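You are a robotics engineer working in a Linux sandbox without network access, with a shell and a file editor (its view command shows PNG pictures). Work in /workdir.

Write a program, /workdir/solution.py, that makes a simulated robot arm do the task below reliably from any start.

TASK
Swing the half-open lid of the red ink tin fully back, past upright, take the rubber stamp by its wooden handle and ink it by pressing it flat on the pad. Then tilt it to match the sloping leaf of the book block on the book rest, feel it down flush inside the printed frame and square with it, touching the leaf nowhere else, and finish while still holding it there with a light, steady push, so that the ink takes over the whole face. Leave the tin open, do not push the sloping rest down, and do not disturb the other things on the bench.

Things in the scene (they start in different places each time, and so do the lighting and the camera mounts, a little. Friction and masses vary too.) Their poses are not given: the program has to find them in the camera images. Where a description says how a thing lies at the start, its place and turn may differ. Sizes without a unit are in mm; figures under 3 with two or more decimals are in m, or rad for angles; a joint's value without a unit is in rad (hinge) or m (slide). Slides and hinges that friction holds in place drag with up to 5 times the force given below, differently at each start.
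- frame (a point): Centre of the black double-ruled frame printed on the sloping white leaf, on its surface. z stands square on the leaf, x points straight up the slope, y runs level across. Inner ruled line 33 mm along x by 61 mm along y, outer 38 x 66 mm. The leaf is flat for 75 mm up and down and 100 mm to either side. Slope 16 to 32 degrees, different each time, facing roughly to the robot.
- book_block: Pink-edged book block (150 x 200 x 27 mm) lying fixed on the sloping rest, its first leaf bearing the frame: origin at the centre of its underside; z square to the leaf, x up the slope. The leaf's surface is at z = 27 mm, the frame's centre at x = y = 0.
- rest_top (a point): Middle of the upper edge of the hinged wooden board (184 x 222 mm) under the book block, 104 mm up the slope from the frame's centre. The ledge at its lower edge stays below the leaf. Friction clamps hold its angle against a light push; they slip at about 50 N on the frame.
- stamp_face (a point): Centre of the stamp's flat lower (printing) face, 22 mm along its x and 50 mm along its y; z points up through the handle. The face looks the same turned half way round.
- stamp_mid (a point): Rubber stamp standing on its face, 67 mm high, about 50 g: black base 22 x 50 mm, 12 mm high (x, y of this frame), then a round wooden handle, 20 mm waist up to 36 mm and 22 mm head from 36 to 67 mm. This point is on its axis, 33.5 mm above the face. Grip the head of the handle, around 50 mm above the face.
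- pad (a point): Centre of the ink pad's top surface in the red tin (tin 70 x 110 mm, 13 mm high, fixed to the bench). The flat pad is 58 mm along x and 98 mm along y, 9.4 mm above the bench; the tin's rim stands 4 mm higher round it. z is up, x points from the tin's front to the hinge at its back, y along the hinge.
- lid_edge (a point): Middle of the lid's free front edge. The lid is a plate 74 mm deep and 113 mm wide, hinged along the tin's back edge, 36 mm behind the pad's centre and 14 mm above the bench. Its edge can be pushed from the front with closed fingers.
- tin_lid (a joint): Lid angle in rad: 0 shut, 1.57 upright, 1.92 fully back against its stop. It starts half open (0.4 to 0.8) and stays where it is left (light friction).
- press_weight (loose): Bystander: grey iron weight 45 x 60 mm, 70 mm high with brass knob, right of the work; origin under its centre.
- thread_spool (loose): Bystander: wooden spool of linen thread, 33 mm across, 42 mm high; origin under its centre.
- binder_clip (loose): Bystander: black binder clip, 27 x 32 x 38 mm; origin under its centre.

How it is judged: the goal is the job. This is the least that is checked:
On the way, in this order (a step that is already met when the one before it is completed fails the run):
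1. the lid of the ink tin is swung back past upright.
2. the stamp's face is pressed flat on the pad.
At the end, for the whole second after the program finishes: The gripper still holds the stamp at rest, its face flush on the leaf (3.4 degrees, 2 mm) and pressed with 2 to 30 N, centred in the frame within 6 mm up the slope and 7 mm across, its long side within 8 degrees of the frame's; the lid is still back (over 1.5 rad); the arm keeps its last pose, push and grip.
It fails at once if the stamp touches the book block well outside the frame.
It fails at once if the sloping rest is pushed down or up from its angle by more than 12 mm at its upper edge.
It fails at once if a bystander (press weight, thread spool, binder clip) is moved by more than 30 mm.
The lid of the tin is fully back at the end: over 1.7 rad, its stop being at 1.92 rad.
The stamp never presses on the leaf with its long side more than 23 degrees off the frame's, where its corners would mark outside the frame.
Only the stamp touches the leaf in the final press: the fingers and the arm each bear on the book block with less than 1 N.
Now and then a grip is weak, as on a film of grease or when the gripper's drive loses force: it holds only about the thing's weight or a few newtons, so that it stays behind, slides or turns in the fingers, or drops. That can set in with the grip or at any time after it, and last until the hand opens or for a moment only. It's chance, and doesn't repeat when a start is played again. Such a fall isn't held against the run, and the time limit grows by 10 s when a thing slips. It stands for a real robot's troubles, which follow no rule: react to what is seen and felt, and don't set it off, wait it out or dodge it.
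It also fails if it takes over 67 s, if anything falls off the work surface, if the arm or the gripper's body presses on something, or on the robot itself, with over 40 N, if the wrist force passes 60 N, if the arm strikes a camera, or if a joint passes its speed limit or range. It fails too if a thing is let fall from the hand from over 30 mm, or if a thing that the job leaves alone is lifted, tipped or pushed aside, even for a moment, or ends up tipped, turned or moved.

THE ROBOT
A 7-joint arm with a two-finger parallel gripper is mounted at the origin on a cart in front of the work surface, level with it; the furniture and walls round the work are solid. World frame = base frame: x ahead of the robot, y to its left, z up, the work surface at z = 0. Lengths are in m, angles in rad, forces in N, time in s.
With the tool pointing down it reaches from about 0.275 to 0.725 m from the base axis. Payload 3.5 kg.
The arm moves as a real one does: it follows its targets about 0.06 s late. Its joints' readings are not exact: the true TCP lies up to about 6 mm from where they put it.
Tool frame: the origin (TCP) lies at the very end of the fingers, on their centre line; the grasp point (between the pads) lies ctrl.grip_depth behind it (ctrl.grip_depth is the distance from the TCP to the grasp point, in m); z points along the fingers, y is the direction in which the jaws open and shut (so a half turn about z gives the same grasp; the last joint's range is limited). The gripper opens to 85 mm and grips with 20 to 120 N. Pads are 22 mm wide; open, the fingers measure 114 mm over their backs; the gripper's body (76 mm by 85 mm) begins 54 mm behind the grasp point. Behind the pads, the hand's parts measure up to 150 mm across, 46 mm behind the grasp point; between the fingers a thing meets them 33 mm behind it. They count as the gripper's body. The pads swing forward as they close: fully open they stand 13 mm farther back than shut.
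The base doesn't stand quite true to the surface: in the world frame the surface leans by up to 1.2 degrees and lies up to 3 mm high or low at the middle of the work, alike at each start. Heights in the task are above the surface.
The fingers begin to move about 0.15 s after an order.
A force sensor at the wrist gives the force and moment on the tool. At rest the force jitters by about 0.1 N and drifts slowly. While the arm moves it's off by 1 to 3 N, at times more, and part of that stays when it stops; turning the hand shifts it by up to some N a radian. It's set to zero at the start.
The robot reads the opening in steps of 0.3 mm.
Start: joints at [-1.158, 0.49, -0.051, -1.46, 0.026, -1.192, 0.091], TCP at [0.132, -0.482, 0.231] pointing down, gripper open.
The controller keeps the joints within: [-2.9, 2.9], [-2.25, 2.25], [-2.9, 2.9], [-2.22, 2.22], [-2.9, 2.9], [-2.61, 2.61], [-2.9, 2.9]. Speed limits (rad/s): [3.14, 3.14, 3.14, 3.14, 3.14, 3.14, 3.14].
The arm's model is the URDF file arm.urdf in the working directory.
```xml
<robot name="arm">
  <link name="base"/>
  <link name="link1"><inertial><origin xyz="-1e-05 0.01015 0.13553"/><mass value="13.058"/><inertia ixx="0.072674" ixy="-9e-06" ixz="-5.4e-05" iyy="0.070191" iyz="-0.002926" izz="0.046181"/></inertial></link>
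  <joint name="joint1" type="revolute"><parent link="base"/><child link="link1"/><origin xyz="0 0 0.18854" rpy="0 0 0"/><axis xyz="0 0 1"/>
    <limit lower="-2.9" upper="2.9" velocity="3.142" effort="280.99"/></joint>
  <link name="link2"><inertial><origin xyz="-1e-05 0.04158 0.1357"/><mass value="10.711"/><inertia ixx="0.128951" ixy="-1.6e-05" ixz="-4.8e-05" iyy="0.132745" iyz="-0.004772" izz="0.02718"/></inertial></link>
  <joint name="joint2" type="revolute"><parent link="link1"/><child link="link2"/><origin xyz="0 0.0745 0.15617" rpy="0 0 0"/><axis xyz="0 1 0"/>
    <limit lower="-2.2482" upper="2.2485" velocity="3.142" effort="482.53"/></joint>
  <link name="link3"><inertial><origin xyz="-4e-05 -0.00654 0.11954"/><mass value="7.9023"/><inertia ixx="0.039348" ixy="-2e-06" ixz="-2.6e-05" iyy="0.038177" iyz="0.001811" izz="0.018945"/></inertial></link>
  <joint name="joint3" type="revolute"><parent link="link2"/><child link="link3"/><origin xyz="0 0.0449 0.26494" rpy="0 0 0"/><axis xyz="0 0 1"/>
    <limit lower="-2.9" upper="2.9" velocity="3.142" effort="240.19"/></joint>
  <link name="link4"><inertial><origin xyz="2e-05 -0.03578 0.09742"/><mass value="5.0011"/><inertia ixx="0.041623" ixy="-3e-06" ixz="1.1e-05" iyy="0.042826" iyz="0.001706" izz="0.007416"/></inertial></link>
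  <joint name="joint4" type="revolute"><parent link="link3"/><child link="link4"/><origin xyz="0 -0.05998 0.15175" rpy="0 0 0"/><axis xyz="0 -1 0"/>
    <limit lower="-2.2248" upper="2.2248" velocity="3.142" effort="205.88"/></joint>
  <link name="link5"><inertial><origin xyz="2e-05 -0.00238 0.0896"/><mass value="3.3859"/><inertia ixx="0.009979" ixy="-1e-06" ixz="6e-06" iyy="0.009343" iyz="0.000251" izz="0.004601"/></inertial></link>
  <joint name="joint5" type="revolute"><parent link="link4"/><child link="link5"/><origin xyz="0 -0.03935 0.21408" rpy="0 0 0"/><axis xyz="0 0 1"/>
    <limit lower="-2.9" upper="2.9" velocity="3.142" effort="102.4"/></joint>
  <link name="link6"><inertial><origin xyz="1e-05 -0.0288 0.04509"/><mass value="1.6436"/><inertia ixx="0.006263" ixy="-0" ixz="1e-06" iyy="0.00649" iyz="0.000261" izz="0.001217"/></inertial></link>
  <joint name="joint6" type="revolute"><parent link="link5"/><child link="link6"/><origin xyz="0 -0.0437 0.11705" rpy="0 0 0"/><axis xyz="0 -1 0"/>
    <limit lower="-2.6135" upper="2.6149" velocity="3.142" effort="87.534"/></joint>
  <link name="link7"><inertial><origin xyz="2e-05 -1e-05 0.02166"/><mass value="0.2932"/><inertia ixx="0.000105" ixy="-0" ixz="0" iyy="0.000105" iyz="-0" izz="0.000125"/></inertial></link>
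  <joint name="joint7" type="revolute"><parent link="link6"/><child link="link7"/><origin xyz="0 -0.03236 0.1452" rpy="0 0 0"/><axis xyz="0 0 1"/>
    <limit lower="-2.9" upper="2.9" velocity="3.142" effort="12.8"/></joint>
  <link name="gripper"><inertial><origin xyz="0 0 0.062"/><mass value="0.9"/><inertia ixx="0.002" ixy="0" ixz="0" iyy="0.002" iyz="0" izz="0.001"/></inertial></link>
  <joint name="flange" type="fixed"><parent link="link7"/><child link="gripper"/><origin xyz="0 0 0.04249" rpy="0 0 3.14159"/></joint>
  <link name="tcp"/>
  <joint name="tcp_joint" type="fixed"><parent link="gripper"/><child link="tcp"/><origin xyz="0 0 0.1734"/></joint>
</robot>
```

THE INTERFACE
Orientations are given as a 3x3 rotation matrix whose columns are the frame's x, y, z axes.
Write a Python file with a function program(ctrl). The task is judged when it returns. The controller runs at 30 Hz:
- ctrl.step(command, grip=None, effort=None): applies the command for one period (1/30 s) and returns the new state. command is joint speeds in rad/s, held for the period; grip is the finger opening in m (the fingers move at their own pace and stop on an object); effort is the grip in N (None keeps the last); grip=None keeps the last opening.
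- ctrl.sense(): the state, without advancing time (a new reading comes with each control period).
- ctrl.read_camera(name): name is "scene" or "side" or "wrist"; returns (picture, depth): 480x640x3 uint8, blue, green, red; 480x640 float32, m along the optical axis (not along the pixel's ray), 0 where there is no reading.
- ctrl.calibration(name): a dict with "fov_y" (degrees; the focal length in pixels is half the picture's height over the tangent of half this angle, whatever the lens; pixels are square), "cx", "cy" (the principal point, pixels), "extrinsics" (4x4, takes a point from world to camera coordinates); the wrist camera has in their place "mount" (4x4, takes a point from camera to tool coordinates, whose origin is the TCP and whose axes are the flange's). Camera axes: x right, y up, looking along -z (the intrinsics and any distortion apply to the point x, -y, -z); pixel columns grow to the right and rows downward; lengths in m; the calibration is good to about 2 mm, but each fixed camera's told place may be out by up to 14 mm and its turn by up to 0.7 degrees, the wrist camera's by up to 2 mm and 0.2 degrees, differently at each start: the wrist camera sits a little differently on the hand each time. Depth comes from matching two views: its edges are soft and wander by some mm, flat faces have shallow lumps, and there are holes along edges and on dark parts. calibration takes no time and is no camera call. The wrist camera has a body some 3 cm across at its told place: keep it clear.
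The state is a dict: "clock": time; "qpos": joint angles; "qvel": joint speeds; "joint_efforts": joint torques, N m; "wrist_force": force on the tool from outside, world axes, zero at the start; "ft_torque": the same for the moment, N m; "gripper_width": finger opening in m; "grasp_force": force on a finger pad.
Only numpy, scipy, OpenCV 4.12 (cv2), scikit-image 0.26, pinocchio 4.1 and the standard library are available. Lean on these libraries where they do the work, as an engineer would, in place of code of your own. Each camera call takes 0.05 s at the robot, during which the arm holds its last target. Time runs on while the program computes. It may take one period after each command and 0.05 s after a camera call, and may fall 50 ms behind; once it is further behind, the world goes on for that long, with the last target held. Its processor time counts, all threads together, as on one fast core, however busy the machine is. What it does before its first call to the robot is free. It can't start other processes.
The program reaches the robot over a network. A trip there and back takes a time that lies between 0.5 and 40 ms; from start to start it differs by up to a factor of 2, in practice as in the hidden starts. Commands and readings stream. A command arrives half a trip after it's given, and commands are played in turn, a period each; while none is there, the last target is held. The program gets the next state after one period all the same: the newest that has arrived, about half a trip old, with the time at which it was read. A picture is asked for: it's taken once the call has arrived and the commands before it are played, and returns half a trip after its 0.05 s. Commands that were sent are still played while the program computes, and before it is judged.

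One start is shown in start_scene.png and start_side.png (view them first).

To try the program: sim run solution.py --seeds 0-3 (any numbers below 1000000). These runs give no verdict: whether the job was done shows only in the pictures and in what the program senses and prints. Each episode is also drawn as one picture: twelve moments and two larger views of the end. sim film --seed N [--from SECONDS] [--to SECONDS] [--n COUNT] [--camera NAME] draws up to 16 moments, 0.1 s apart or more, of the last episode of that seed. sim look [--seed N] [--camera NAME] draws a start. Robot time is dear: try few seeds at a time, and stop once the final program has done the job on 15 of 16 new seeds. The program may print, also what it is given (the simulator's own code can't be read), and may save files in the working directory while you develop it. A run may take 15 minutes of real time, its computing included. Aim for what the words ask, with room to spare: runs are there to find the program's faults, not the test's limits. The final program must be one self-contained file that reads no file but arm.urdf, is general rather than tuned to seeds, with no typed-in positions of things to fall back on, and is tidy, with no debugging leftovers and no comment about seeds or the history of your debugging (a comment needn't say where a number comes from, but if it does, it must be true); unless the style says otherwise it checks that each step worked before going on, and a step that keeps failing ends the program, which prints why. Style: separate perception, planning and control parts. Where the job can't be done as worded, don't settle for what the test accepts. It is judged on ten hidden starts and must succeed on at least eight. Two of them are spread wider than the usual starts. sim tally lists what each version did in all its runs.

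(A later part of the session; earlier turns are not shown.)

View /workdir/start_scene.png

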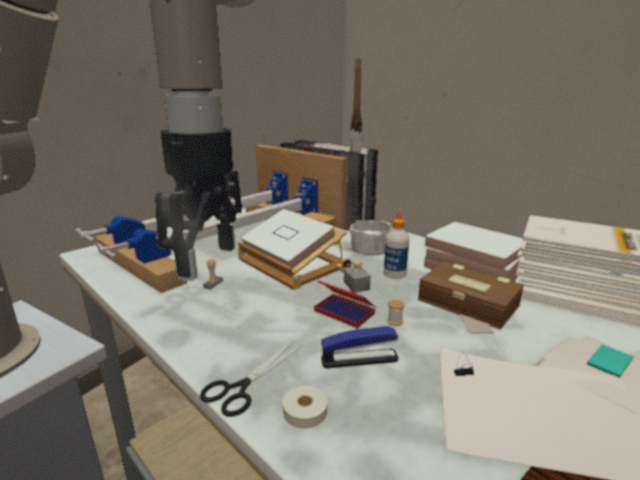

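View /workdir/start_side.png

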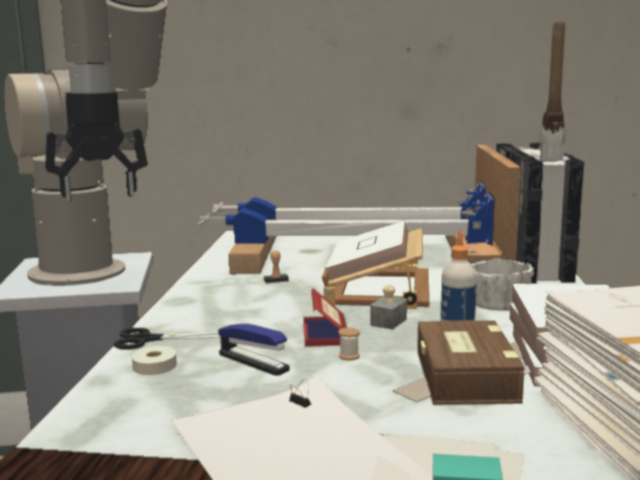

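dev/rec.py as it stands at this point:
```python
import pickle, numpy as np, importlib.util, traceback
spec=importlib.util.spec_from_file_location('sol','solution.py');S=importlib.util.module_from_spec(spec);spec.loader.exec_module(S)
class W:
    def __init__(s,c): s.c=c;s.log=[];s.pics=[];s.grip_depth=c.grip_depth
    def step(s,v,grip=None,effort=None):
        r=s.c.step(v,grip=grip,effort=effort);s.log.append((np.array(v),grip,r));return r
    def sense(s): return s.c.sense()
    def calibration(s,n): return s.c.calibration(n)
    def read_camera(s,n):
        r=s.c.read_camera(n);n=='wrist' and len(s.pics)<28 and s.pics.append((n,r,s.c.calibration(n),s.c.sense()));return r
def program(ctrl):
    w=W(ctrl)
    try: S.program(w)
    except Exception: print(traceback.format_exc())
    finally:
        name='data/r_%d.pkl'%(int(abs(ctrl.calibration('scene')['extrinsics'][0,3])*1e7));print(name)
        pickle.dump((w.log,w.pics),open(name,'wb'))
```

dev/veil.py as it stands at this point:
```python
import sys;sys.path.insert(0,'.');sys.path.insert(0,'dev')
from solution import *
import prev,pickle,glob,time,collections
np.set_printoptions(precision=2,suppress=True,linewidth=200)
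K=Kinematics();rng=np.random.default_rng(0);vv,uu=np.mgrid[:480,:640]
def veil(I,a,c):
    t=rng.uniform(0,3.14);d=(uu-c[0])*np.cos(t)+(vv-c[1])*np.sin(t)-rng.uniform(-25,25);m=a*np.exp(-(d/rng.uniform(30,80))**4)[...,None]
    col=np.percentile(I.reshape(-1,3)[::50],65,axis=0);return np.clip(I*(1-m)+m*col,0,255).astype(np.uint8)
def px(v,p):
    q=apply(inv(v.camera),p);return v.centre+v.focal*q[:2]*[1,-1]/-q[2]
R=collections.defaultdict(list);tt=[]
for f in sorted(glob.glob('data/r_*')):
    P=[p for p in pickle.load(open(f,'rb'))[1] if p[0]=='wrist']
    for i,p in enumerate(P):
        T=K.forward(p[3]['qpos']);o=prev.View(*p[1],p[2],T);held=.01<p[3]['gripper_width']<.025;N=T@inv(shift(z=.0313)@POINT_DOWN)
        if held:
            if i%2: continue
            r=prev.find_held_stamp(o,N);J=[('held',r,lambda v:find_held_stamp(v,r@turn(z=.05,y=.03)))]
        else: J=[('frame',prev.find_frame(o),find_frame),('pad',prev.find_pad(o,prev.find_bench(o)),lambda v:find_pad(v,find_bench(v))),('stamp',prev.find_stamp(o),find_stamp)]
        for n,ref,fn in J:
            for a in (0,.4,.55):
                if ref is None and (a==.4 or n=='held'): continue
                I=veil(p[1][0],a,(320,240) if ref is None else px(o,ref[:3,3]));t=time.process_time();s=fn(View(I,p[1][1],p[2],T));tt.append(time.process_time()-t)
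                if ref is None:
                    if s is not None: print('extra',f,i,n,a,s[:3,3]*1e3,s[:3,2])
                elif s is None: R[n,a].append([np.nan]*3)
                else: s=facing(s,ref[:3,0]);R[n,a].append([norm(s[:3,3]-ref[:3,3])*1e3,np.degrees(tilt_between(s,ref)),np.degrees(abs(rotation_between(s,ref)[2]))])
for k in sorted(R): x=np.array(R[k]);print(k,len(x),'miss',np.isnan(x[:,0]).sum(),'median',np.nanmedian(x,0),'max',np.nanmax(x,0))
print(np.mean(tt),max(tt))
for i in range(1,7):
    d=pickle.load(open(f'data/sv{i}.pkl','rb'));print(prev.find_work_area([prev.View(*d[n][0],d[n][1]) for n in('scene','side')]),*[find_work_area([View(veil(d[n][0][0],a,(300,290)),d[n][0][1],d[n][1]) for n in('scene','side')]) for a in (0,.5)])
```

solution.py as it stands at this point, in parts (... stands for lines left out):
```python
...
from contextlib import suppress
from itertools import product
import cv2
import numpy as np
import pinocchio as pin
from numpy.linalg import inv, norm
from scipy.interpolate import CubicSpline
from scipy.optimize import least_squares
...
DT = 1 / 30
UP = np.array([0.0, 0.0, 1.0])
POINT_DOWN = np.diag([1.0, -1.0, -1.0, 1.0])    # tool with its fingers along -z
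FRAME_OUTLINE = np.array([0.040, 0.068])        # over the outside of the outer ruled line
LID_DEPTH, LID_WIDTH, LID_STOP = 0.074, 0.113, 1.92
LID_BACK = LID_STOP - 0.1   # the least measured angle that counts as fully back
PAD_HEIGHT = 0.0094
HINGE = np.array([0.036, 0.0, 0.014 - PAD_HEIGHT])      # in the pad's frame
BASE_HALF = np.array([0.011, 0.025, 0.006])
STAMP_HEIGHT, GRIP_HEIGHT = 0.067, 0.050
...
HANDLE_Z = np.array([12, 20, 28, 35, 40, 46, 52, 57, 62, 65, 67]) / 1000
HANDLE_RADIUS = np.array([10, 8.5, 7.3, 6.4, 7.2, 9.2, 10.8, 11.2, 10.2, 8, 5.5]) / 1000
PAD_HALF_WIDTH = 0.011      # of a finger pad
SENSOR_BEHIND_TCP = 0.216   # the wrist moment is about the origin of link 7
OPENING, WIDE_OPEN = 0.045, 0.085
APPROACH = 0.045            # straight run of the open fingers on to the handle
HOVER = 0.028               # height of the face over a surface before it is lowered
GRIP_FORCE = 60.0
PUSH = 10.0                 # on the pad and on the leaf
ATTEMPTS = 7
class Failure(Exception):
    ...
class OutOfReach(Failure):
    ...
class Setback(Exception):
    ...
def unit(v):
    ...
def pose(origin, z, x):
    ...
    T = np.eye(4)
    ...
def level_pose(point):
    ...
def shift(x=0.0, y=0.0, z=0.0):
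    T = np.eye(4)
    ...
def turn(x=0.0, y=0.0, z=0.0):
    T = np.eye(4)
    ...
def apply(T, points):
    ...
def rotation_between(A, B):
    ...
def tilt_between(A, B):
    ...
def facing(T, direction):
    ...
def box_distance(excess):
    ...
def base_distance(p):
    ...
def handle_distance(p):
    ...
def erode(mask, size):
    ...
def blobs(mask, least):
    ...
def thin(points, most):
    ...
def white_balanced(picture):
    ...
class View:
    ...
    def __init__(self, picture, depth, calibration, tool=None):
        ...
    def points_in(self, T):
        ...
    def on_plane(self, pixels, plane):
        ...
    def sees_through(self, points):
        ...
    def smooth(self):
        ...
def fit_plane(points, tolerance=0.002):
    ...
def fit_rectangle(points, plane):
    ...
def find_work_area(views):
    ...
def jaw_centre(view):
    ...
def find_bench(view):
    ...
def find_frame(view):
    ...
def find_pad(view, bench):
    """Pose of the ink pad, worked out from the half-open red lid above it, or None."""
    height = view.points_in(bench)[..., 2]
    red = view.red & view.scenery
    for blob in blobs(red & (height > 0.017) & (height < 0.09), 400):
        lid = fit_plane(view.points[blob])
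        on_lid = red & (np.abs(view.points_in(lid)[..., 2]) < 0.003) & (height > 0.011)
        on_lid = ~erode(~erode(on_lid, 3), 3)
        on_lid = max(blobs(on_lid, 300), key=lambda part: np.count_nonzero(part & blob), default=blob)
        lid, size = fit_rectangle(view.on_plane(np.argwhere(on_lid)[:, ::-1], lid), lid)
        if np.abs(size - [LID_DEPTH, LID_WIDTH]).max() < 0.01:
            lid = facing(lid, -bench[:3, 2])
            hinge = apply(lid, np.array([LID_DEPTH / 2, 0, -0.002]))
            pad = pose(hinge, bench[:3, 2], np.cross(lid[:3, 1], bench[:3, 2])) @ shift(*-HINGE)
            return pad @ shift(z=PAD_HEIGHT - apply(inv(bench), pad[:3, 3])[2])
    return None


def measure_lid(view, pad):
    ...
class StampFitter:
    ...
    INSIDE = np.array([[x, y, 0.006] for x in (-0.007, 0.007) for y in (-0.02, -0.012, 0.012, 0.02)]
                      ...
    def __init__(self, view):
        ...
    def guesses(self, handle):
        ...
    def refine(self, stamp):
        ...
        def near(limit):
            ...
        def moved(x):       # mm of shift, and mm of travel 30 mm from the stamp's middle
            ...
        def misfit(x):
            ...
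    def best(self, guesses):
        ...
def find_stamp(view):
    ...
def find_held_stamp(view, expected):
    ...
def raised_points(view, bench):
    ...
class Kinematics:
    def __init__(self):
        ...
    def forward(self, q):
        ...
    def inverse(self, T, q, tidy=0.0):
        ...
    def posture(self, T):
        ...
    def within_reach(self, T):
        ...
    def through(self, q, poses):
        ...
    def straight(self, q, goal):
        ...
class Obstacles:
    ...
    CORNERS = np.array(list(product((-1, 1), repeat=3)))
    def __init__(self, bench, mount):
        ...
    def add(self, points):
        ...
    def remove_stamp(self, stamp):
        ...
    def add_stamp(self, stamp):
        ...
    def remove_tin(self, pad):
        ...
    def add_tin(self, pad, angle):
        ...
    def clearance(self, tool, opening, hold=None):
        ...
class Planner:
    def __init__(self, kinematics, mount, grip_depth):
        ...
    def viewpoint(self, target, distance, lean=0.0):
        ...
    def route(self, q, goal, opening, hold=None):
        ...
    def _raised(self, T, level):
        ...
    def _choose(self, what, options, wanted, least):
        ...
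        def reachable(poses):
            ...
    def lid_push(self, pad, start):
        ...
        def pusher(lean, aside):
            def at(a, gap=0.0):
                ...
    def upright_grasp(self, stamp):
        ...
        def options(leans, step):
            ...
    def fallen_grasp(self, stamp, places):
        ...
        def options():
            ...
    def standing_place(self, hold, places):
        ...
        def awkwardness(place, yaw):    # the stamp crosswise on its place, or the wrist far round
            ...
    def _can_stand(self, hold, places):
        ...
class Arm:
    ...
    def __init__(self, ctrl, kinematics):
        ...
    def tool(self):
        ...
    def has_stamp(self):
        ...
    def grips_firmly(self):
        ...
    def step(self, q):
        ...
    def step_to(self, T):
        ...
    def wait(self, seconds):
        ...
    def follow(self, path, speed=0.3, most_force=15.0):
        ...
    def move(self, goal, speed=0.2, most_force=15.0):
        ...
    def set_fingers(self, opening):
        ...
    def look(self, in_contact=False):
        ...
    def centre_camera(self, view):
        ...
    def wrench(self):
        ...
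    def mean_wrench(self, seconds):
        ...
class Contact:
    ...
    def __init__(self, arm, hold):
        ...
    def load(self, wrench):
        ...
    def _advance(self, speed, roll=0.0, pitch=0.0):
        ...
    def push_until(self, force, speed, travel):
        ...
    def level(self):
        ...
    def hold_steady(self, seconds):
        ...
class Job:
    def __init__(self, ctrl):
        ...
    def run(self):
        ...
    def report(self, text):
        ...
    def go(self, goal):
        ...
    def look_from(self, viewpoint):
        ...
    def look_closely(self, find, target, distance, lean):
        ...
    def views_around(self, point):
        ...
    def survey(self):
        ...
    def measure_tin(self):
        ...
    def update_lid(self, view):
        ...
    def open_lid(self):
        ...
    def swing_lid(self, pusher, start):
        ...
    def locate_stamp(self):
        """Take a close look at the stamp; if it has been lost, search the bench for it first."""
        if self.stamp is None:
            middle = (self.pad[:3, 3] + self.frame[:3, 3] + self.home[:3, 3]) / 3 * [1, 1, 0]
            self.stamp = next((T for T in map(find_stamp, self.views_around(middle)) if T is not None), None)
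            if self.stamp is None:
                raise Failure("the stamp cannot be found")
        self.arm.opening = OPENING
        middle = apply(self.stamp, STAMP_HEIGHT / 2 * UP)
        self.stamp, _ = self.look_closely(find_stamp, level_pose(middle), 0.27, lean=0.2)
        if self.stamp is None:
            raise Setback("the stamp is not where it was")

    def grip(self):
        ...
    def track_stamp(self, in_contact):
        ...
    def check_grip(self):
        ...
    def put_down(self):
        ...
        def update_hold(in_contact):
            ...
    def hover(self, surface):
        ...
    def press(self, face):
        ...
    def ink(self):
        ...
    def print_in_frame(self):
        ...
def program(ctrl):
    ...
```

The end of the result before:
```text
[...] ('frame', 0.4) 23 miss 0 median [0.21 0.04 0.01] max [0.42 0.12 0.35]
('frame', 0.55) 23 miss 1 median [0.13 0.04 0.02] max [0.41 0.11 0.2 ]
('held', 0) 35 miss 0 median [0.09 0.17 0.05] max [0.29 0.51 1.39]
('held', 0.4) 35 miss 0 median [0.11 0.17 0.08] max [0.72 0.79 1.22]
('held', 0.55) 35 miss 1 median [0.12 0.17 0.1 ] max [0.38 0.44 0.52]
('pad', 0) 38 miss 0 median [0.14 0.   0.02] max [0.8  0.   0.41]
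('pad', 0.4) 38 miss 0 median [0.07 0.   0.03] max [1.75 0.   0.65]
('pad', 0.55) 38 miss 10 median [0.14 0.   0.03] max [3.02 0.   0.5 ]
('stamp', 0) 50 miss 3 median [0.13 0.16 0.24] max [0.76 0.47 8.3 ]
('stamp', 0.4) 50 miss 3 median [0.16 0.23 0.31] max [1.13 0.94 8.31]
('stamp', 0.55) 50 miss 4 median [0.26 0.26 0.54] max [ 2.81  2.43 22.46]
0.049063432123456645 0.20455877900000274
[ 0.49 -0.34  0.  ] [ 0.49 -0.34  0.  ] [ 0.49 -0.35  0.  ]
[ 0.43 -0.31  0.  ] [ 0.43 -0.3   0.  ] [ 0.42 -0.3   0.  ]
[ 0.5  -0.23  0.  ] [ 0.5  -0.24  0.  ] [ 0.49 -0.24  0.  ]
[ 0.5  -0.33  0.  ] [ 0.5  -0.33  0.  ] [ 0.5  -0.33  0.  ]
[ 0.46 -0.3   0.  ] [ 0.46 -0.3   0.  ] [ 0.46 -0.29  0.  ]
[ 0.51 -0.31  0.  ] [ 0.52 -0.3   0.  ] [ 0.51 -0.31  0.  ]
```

```bash
cd /workdir; python3 - <<'E'
s=open('solution.py').read()
a=s.index("    red = view.red & view.scenery\n");b=s.index("        on_lid = ~erode(~erode")
s=s[:a]+'''    for blob in blobs(view.red & view.scenery & (height > 0.017) & (height < 0.09), 400):
        lid = fit_plane(view.points[blob])
        on_lid = view.scenery & (np.abs(view.points_in(lid)[..., 2]) < 0.003) & (height > 0.011)
'''+s[b:]
open('solution.py','w').write(s)
t=open('dev/veil.py').read()
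t=t.replace("elif s is None: R[n,a].append([np.nan]*3)","""elif s is None:
                    R[n,a].append([np.nan]*3);print('miss',f,i,n,a,px(o,ref[:3,3]))
                    if a==0:
                        v=View(I,p[1][1],p[2],T);M.append(np.hstack([v.picture,np.dstack([v.black,v.wood,v.red]).astype(np.uint8)*255]));cv2.imwrite('pics/m.png',np.vstack(M))""").replace("tt=[]","tt=[];M=[]")
open('dev/veil.py','w').write(t)
E
python3 dev/veil.py | grep -v "^extra.*6204947" | head -32
```

View /workdir/pics/m.png

```text
miss data/r_6005604.pkl 3 stamp 0 [245.44 138.22]
miss data/r_6005604.pkl 3 stamp 0.4 [245.44 138.22]
miss data/r_6005604.pkl 8 pad 0.55 [224.41 134.61]
miss data/r_6005604.pkl 8 stamp 0.55 [316.8  228.32]
extra data/r_6071229.pkl 3 pad 0 [ 333.22 -349.31   10.12] [0.01 0.01 1.  ]
extra data/r_6071229.pkl 3 pad 0.55 [ 333.2  -349.3    10.12] [0.01 0.01 1.  ]
miss data/r_6085584.pkl 7 stamp 0.55 [322.4  308.58]
miss data/r_6133238.pkl 4 pad 0 [394.29  18.88]
miss data/r_6133238.pkl 4 pad 0.55 [394.29  18.88]
miss data/r_6147219.pkl 5 stamp 0 [323.25 259.83]
miss data/r_6147219.pkl 6 held 0.55 [325.18 298.03]
miss data/r_6147219.pkl 11 stamp 0.4 [316.75 229.21]
miss data/r_6147219.pkl 11 stamp 0.55 [316.75 229.21]
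miss data/r_6204947.pkl 3 frame 0.55 [312.86 236.82]
miss data/r_6225561.pkl 2 stamp 0 [608.11 257.61]
miss data/r_6225561.pkl 2 stamp 0.4 [608.11 257.61]
miss data/r_6225561.pkl 2 stamp 0.55 [608.11 257.61]
('frame', 0) 23 miss 0 median [0.29 0.05 0.01] max [0.44 0.1  0.42]
('frame', 0.4) 23 miss 0 median [0.21 0.04 0.01] max [0.42 0.12 0.35]
('frame', 0.55) 23 miss 1 median [0.13 0.04 0.02] max [0.41 0.11 0.2 ]
('held', 0) 35 miss 0 median [0.09 0.17 0.05] max [0.29 0.51 1.39]
('held', 0.4) 35 miss 0 median [0.11 0.17 0.08] max [0.72 0.79 1.22]
('held', 0.55) 35 miss 1 median [0.12 0.17 0.1 ] max [0.38 0.44 0.52]
('pad', 0) 38 miss 1 median [0.74 0.   0.03] max [1.75 0.   1.21]
('pad', 0.4) 38 miss 0 median [0.77 0.   0.07] max [1.83 0.   0.53]
('pad', 0.55) 38 miss 2 median [0.72 0.   0.04] max [1.58 0.   0.52]
('stamp', 0) 50 miss 3 median [0.13 0.16 0.24] max [0.76 0.47 8.3 ]
('stamp', 0.4) 50 miss 3 median [0.16 0.23 0.31] max [1.13 0.94 8.31]
('stamp', 0.55) 50 miss 4 median [0.26 0.26 0.54] max [ 2.81  2.43 22.46]
0.047733890120370444 0.1911658040000006
[ 0.49 -0.34  0.  ] [ 0.49 -0.34  0.  ] [ 0.49 -0.35  0.  ]
[ 0.43 -0.31  0.  ] [ 0.43 -0.3   0.  ] [ 0.42 -0.3   0.  ]
```

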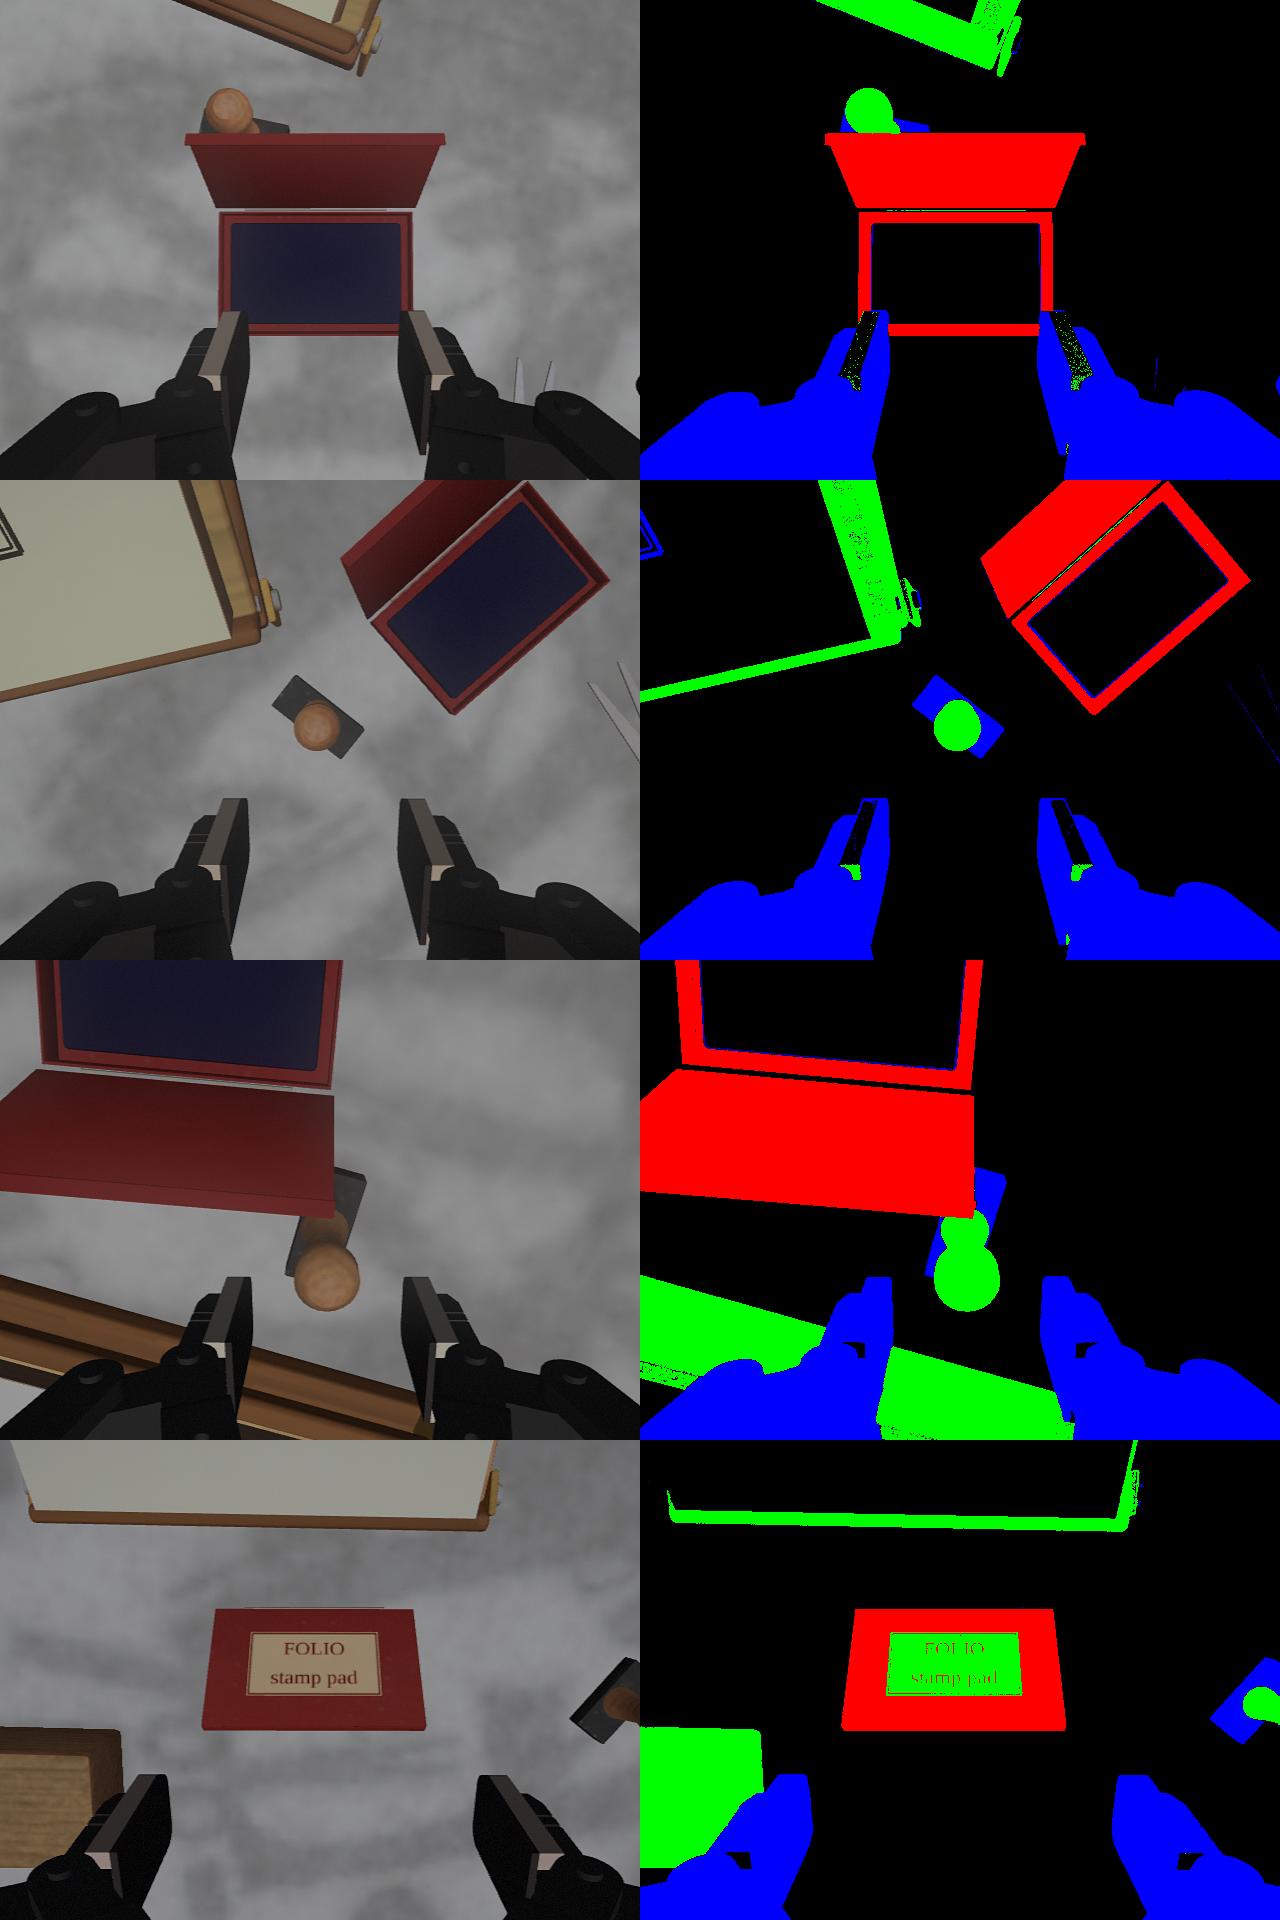

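```bash
cd /workdir; python3 - <<'E'
s=open('solution.py').read()
a='''        middle = apply(self.stamp, STAMP_HEIGHT / 2 * UP)
        self.stamp, _ = self.look_closely(find_stamp, level_pose(middle), 0.27, lean=0.2)
'''
assert a in s
s=s.replace(a,'''        last = self.stamp
        self.stamp, _ = self.look_closely(find_stamp, level_pose(apply(last, STAMP_HEIGHT / 2 * UP)), 0.27, 0.2)
        self.obstacles.remove_stamp(last)
''')
open('solution.py','w').write(s)
E
awk 'length>115' solution.py; rm -f data/r_6[01][0-4]*; sim run dev/rec.py --seeds 301,400,427,432,435,438 | grep -v -E "drawn|lid stands"
```

```text
seed 301: ran (34.12 s, 1.19 s of it while the program computed)
  peaks (forces smoothed over 0.04 s; joint_speed as a share of its limit): {'wrist_N': 23.26, 'joint_speed': 0.58}
  printed:
      3.8 s  found all; the leaf slopes 30.2 degrees
     16.7 s  holding the stamp
     26.3 s  inked with 9.0 N; the lid is at 1.91 rad
     32.8 s  printing with 16.2 N: 0.9 mm off the frame's centre, 0.3 degrees off flush, 0.3 degrees off square
    data/r_6204947.pkl
seed 400: ran (31.43 s, 1.02 s of it while the program computed)
  peaks (forces smoothed over 0.04 s; joint_speed as a share of its limit): {'wrist_N': 20.07, 'joint_speed': 0.54}
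  printed:
      4.0 s  found all; the leaf slopes 21.5 degrees
     16.8 s  holding the stamp
     22.8 s  inked with 8.4 N; the lid is at 1.89 rad
     30.1 s  printing with 9.4 N: 0.9 mm off the frame's centre, 0.1 degrees off flush, 0.1 degrees off square
    data/r_5892974.pkl
seed 427: ran (32.07 s, 1.01 s of it while the program computed)
  peaks (forces smoothed over 0.04 s; joint_speed as a share of its limit): {'wrist_N': 22.13, 'joint_speed': 0.57}
  printed:
      3.9 s  found all; the leaf slopes 21.8 degrees
     16.3 s  holding the stamp
     23.0 s  inked with 10.5 N; the lid is at 1.92 rad
     30.8 s  printing with 8.2 N: 0.3 mm off the frame's centre, 0.3 degrees off flush, 0.1 degrees off square
    data/r_6042840.pkl
seed 432: ran (40.66 s, 1.05 s of it while the program computed)
  peaks (forces smoothed over 0.04 s; joint_speed as a share of its limit): {'wrist_N': 22.74, 'joint_speed': 0.56}
  printed:
      3.6 s  found all; the leaf slopes 20.2 degrees
     15.9 s  holding the stamp
     16.5 s  the stamp left the fingers; trying again
     17.7 s  the hand is free again
     21.8 s  holding the stamp
     30.6 s  inked with 8.4 N; the lid is at 1.91 rad
     39.3 s  printing with 12.0 N: 0.4 mm off the frame's centre, 0.3 degrees off flush, 0.0 degrees off square
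    data/r_6268342.pkl
seed 435: ran (33.77 s, 1.02 s of it while the program computed)
  peaks (forces smoothed over 0.04 s; joint_speed as a share of its limit): {'wrist_N': 19.23, 'joint_speed': 0.56}
  printed:
      3.7 s  found all; the leaf slopes 22.3 degrees
     17.0 s  holding the stamp
     23.4 s  inked with 10.3 N; the lid is at 1.90 rad
     32.4 s  printing with 16.8 N: 0.5 mm off the frame's centre, 0.4 degrees off flush, 0.1 degrees off square
    data/r_5730717.pkl
seed 438: ran (32.35 s, 1.06 s of it while the program computed)
  peaks (forces smoothed over 0.04 s; joint_speed as a share of its limit): {'wrist_N': 20.49, 'joint_speed': 0.57}
  printed:
      3.6 s  found all; the leaf slopes 31.9 degrees
     16.3 s  holding the stamp
     24.8 s  inked with 9.9 N; the lid is at 1.90 rad
     31.0 s  printing with 10.4 N: 0.5 mm off the frame's centre, 0.3 degrees off flush, 0.5 degrees off square
    data/r_5927427.pkl
6 run
```

```bash
cd /workdir; sed -n 1,50p solution.py; grep -n -i -E "seed|debug|view_from_above|pickle" solution.py; python3 - <<'E'
import ast,re
s=open('/workdir/solution.py').read()
for n in ast.walk(ast.parse(s)):
    if isinstance(n,(ast.FunctionDef,ast.ClassDef)) and len(re.findall(r'\b'+n.name+r'\b',s))<2: print('unused',n.name)
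for c in set(re.findall(r'\b[A-Z_]{3,}\b',s)):
    if len(re.findall(r'\b'+c+r'\b',s))<2: print('once',c)
E
md5sum solution.py; sim run solution.py --seeds 500-507 | grep -v -E "drawn|found all|lid stands"
```

```text
"""Open the ink tin, ink the rubber stamp and press it into the frame on the sloping leaf.

Four parts: perception (pictures to poses), planning (poses to joint paths), control (paths and
contact) and the job itself. Poses are 4x4 matrices in the world frame; units are m, rad, N and s.
A "hold" is the tool's pose in the frame of the stamp's face.
"""
from contextlib import suppress
from itertools import product

import cv2
import numpy as np
import pinocchio as pin
from numpy.linalg import inv, norm
from scipy.interpolate import CubicSpline
from scipy.optimize import least_squares

cv2.setNumThreads(1)

DT = 1 / 30
UP = np.array([0.0, 0.0, 1.0])
POINT_DOWN = np.diag([1.0, -1.0, -1.0, 1.0])    # tool with its fingers along -z

FRAME_OUTLINE = np.array([0.040, 0.068])        # over the outside of the outer ruled line
LID_DEPTH, LID_WIDTH, LID_STOP = 0.074, 0.113, 1.92
LID_BACK = LID_STOP - 0.1   # the least measured angle that counts as fully back
PAD_HEIGHT = 0.0094
HINGE = np.array([0.036, 0.0, 0.014 - PAD_HEIGHT])      # in the pad's frame
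BASE_HALF = np.array([0.011, 0.025, 0.006])
STAMP_HEIGHT, GRIP_HEIGHT = 0.067, 0.050
# Outline of the turned handle: its radius at heights above the face.
HANDLE_Z = np.array([12, 20, 28, 35, 40, 46, 52, 57, 62, 65, 67]) / 1000
HANDLE_RADIUS = np.array([10, 8.5, 7.3, 6.4, 7.2, 9.2, 10.8, 11.2, 10.2, 8, 5.5]) / 1000

PAD_HALF_WIDTH = 0.011      # of a finger pad
SENSOR_BEHIND_TCP = 0.216   # the wrist moment is about the origin of link 7
OPENING, WIDE_OPEN = 0.045, 0.085
APPROACH = 0.045            # straight run of the open fingers on to the handle
HOVER = 0.028               # height of the face over a surface before it is lowered
GRIP_FORCE = 60.0
PUSH = 10.0                 # on the pad and on the leaf
ATTEMPTS = 7


class Failure(Exception):
    """The job cannot go on."""


class OutOfReach(Failure):
    """The arm cannot take a pose."""

unused program
once LOCAL_WORLD_ALIGNED
once CHAIN_APPROX_NONE
once CC_STAT_AREA
once RETR_LIST
once MORPH_CLOSE
once MORPH_GRADIENT
once MORPH_BLACKHAT
353a2ef534c9d2002dd24ad089939c53  solution.py
seed 500: ran (31.35 s, 0.99 s of it while the program computed)
  peaks (forces smoothed over 0.04 s; joint_speed as a share of its limit): {'wrist_N': 19.24, 'joint_speed': 0.52}
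  printed:
     16.0 s  holding the stamp
     23.0 s  inked with 9.3 N; the lid is at 1.90 rad
     30.0 s  printing with 10.8 N: 2.0 mm off the frame's centre, 0.8 degrees off flush, 0.1 degrees off square
seed 501: ran (36.93 s, 1.26 s of it while the program computed)
  peaks (forces smoothed over 0.04 s; joint_speed as a share of its limit): {'wrist_N': 20.55, 'joint_speed': 0.57}
  printed:
     20.7 s  holding the stamp
     27.4 s  inked with 10.8 N; the lid is at 1.90 rad
     35.6 s  printing with 13.8 N: 1.4 mm off the frame's centre, 0.4 degrees off flush, 0.2 degrees off square
seed 502: ran (46.32 s, 1.44 s of it while the program computed)
  peaks (forces smoothed over 0.04 s; joint_speed as a share of its limit): {'wrist_N': 18.55, 'joint_speed': 0.55}
  printed:
     16.6 s  holding the stamp
     23.4 s  the stamp gives way under the push; trying again
     24.8 s  the hand is free again
     29.6 s  holding the stamp
     37.4 s  inked with 8.7 N; the lid is at 1.90 rad
     45.0 s  printing with 10.0 N: 1.6 mm off the frame's centre, 0.5 degrees off flush, 0.0 degrees off square
seed 503: ran (34.08 s, 0.96 s of it while the program computed)
  peaks (forces smoothed over 0.04 s; joint_speed as a share of its limit): {'wrist_N': 20.05, 'joint_speed': 0.59}
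  printed:
     16.8 s  holding the stamp
     23.9 s  inked with 12.8 N; the lid is at 1.90 rad
     32.7 s  printing with 10.7 N: 1.6 mm off the frame's centre, 1.0 degrees off flush, 0.3 degrees off square
seed 504: ran (30.46 s, 1.02 s of it while the program computed)
  peaks (forces smoothed over 0.04 s; joint_speed as a share of its limit): {'wrist_N': 19.74, 'joint_speed': 0.54}
  printed:
     16.4 s  holding the stamp
     22.9 s  inked with 8.8 N; the lid is at 1.90 rad
     29.1 s  printing with 11.2 N: 0.5 mm off the frame's centre, 0.3 degrees off flush, 0.4 degrees off square
seed 505: ran (32.94 s, 0.94 s of it while the program computed)
  peaks (forces smoothed over 0.04 s; joint_speed as a share of its limit): {'wrist_N': 22.47, 'joint_speed': 0.57}
  printed:
     16.6 s  holding the stamp
     25.2 s  inked with 9.3 N; the lid is at 1.90 rad
     31.6 s  printing with 9.3 N: 0.5 mm off the frame's centre, 0.1 degrees off flush, 0.3 degrees off square
seed 506: ran (36.38 s, 1.03 s of it while the program computed)
  peaks (forces smoothed over 0.04 s; joint_speed as a share of its limit): {'wrist_N': 24.64, 'joint_speed': 0.57}
  printed:
     16.3 s  holding the stamp
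     25.3 s  inked with 9.2 N; the lid is at 1.90 rad
     35.0 s  printing with 12.0 N: 1.3 mm off the frame's centre, 0.5 degrees off flush, 0.2 degrees off square
seed 507: ran (34.23 s, 0.95 s of it while the program computed)
  peaks (forces smoothed over 0.04 s; joint_speed as a share of its limit): {'wrist_N': 19.59, 'joint_speed': 0.6}
  printed:
     17.3 s  holding the stamp
     24.6 s  inked with 13.1 N; the lid is at 1.89 rad
     32.9 s  printing with 11.1 N: 0.3 mm off the frame's centre, 0.2 degrees off flush, 0.3 degrees off square
8 run
```

```bash
cd /workdir; sim run solution.py --seeds 508-515 | grep -v -E "drawn|found all|lid stands"; md5sum solution.py; sim tally | tail -15
```

```text
seed 508: ran (34.84 s, 1.09 s of it while the program computed)
  peaks (forces smoothed over 0.04 s; joint_speed as a share of its limit): {'wrist_N': 22.38, 'joint_speed': 0.54}
  printed:
     16.6 s  holding the stamp
     25.5 s  inked with 9.3 N; the lid is at 1.89 rad
     33.5 s  printing with 16.4 N: 0.7 mm off the frame's centre, 0.3 degrees off flush, 0.2 degrees off square
seed 509: ran (32.31 s, 1.04 s of it while the program computed)
  peaks (forces smoothed over 0.04 s; joint_speed as a share of its limit): {'wrist_N': 20.68, 'joint_speed': 0.56}
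  printed:
     16.9 s  holding the stamp
     24.2 s  inked with 8.2 N; the lid is at 1.90 rad
     31.0 s  printing with 12.3 N: 0.3 mm off the frame's centre, 0.8 degrees off flush, 0.1 degrees off square
seed 510: ran (37.48 s, 0.92 s of it while the program computed)
  peaks (forces smoothed over 0.04 s; joint_speed as a share of its limit): {'wrist_N': 19.06, 'joint_speed': 0.47}
  printed:
     16.1 s  holding the stamp
     16.6 s  the stamp left the fingers; trying again
     17.8 s  the hand is free again
     22.1 s  holding the stamp
     28.5 s  inked with 14.5 N; the lid is at 1.90 rad
     36.1 s  printing with 9.5 N: 0.2 mm off the frame's centre, 0.9 degrees off flush, 0.3 degrees off square
seed 511: ran (32.3 s, 1.09 s of it while the program computed)
  peaks (forces smoothed over 0.04 s; joint_speed as a share of its limit): {'wrist_N': 20.88, 'joint_speed': 0.57}
  printed:
     16.4 s  holding the stamp
     24.1 s  inked with 10.2 N; the lid is at 1.90 rad
     31.0 s  printing with 11.9 N: 0.3 mm off the frame's centre, 0.2 degrees off flush, 0.2 degrees off square
seed 512: ran (33.72 s, 0.84 s of it while the program computed)
  peaks (forces smoothed over 0.04 s; joint_speed as a share of its limit): {'wrist_N': 18.56, 'joint_speed': 0.61}
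  printed:
     17.1 s  holding the stamp
     24.3 s  inked with 12.0 N; the lid is at 1.92 rad
     32.4 s  printing with 14.2 N: 0.5 mm off the frame's centre, 0.3 degrees off flush, 0.2 degrees off square
seed 513: ran (33.24 s, 0.89 s of it while the program computed)
  peaks (forces smoothed over 0.04 s; joint_speed as a share of its limit): {'wrist_N': 21.08, 'joint_speed': 0.52}
  printed:
     15.7 s  holding the stamp
     23.3 s  inked with 12.8 N; the lid is at 1.90 rad
     31.9 s  printing with 8.6 N: 0.5 mm off the frame's centre, 0.3 degrees off flush, 0.0 degrees off square
seed 514: ran (32.47 s, 0.96 s of it while the program computed)
  peaks (forces smoothed over 0.04 s; joint_speed as a share of its limit): {'wrist_N': 20.76, 'joint_speed': 0.55}
  printed:
     16.1 s  holding the stamp
     22.2 s  inked with 11.9 N; the lid is at 1.91 rad
     31.1 s  printing with 12.9 N: 1.0 mm off the frame's centre, 0.6 degrees off flush, 0.1 degrees off square
seed 515: ran (35.82 s, 1.01 s of it while the program computed)
  peaks (forces smoothed over 0.04 s; joint_speed as a share of its limit): {'wrist_N': 19.93, 'joint_speed': 0.61}
  printed:
     16.8 s  holding the stamp
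     26.6 s  inked with 15.6 N; the lid is at 1.91 rad
     34.5 s  printing with 8.6 N: 0.4 mm off the frame's centre, 0.1 degrees off flush, 0.1 degrees off square
8 run
353a2ef534c9d2002dd24ad089939c53  solution.py
version 1, dev/dump.py: 1 runs, on seeds 1; peak wrist force 0 N, highest fall 0 mm, largest shift of a thing to be left alone 0 mm
version 2, dev/survey.py: 6 runs, on seeds 1-6; peak wrist force 2 N, highest fall 0 mm, largest shift of a thing to be left alone 0 mm
version 3, dev/rec.py: 9 runs, on seeds 1-8; peak wrist force 27 N, highest fall 0 mm, largest shift of a thing to be left alone 0 mm
version 4, dev/drop.py: 6 runs, on seeds 9-14; peak wrist force 26 N, highest fall 79 mm, largest shift of a thing to be left alone 0 mm
version 5, dev/drop.py: 3 runs, on seeds 12,15-16; peak wrist force 25 N, highest fall 68 mm, largest shift of a thing to be left alone 0 mm
version 6, solution.py: 6 runs, on seeds 100-105; peak wrist force 23 N, highest fall 0 mm, largest shift of a thing to be left alone 0 mm
version 7, dev/rec.py: 12 runs, on seeds 100,103,206,300-301,400,427,432,435,438; peak wrist force 23 N, highest fall 0 mm, largest shift of a thing to be left alone 0 mm
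version 8, solution.py: 17 runs, on seeds 103,200-215; peak wrist force 22 N, highest fall 0 mm, largest shift of a thing to be left alone 0 mm
version 9, solution.py: 8 runs, on seeds 300-307; peak wrist force 24 N, highest fall 0 mm, largest shift of a thing to be left alone 0 mm
version 10, solution.py as it stands: 16 runs, on seeds 500-515; peak wrist force 25 N, highest fall 0 mm, largest shift of a thing to be left alone 0 mm
```

```bash
cd /workdir; python3 - <<'E'
import cv2,glob,numpy as np
T=[]
for s in range(500,516):
    I=cv2.imread(glob.glob(f'pics/film_*_{s}.png')[0])
    T.append(cv2.putText(np.hstack([I[850:1070,190:420],cv2.resize(I[820:1020,820:1050],(250,220))]),str(s),(4,18),0,.6,(0,0,255),2))
cv2.imwrite('pics/m.png',np.vstack([np.hstack(T[i:i+4]) for i in range(0,16,4)]))
E
rm -rf data __pycache__
```

View /workdir/pics/m.png

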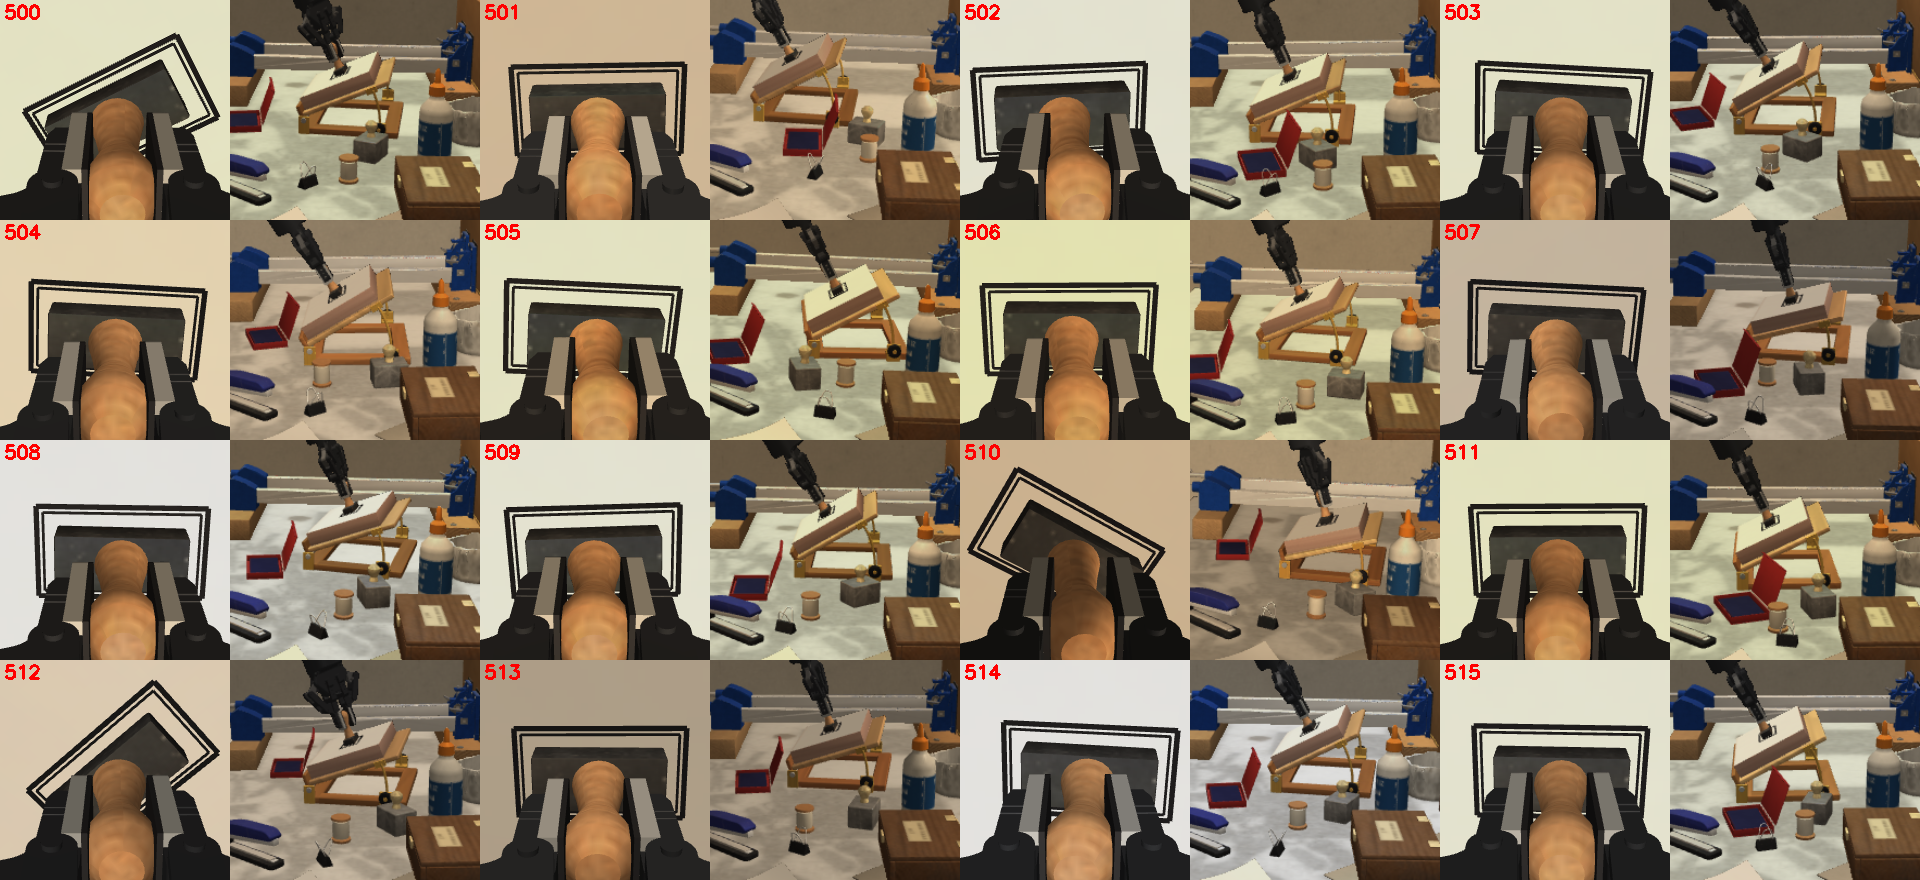

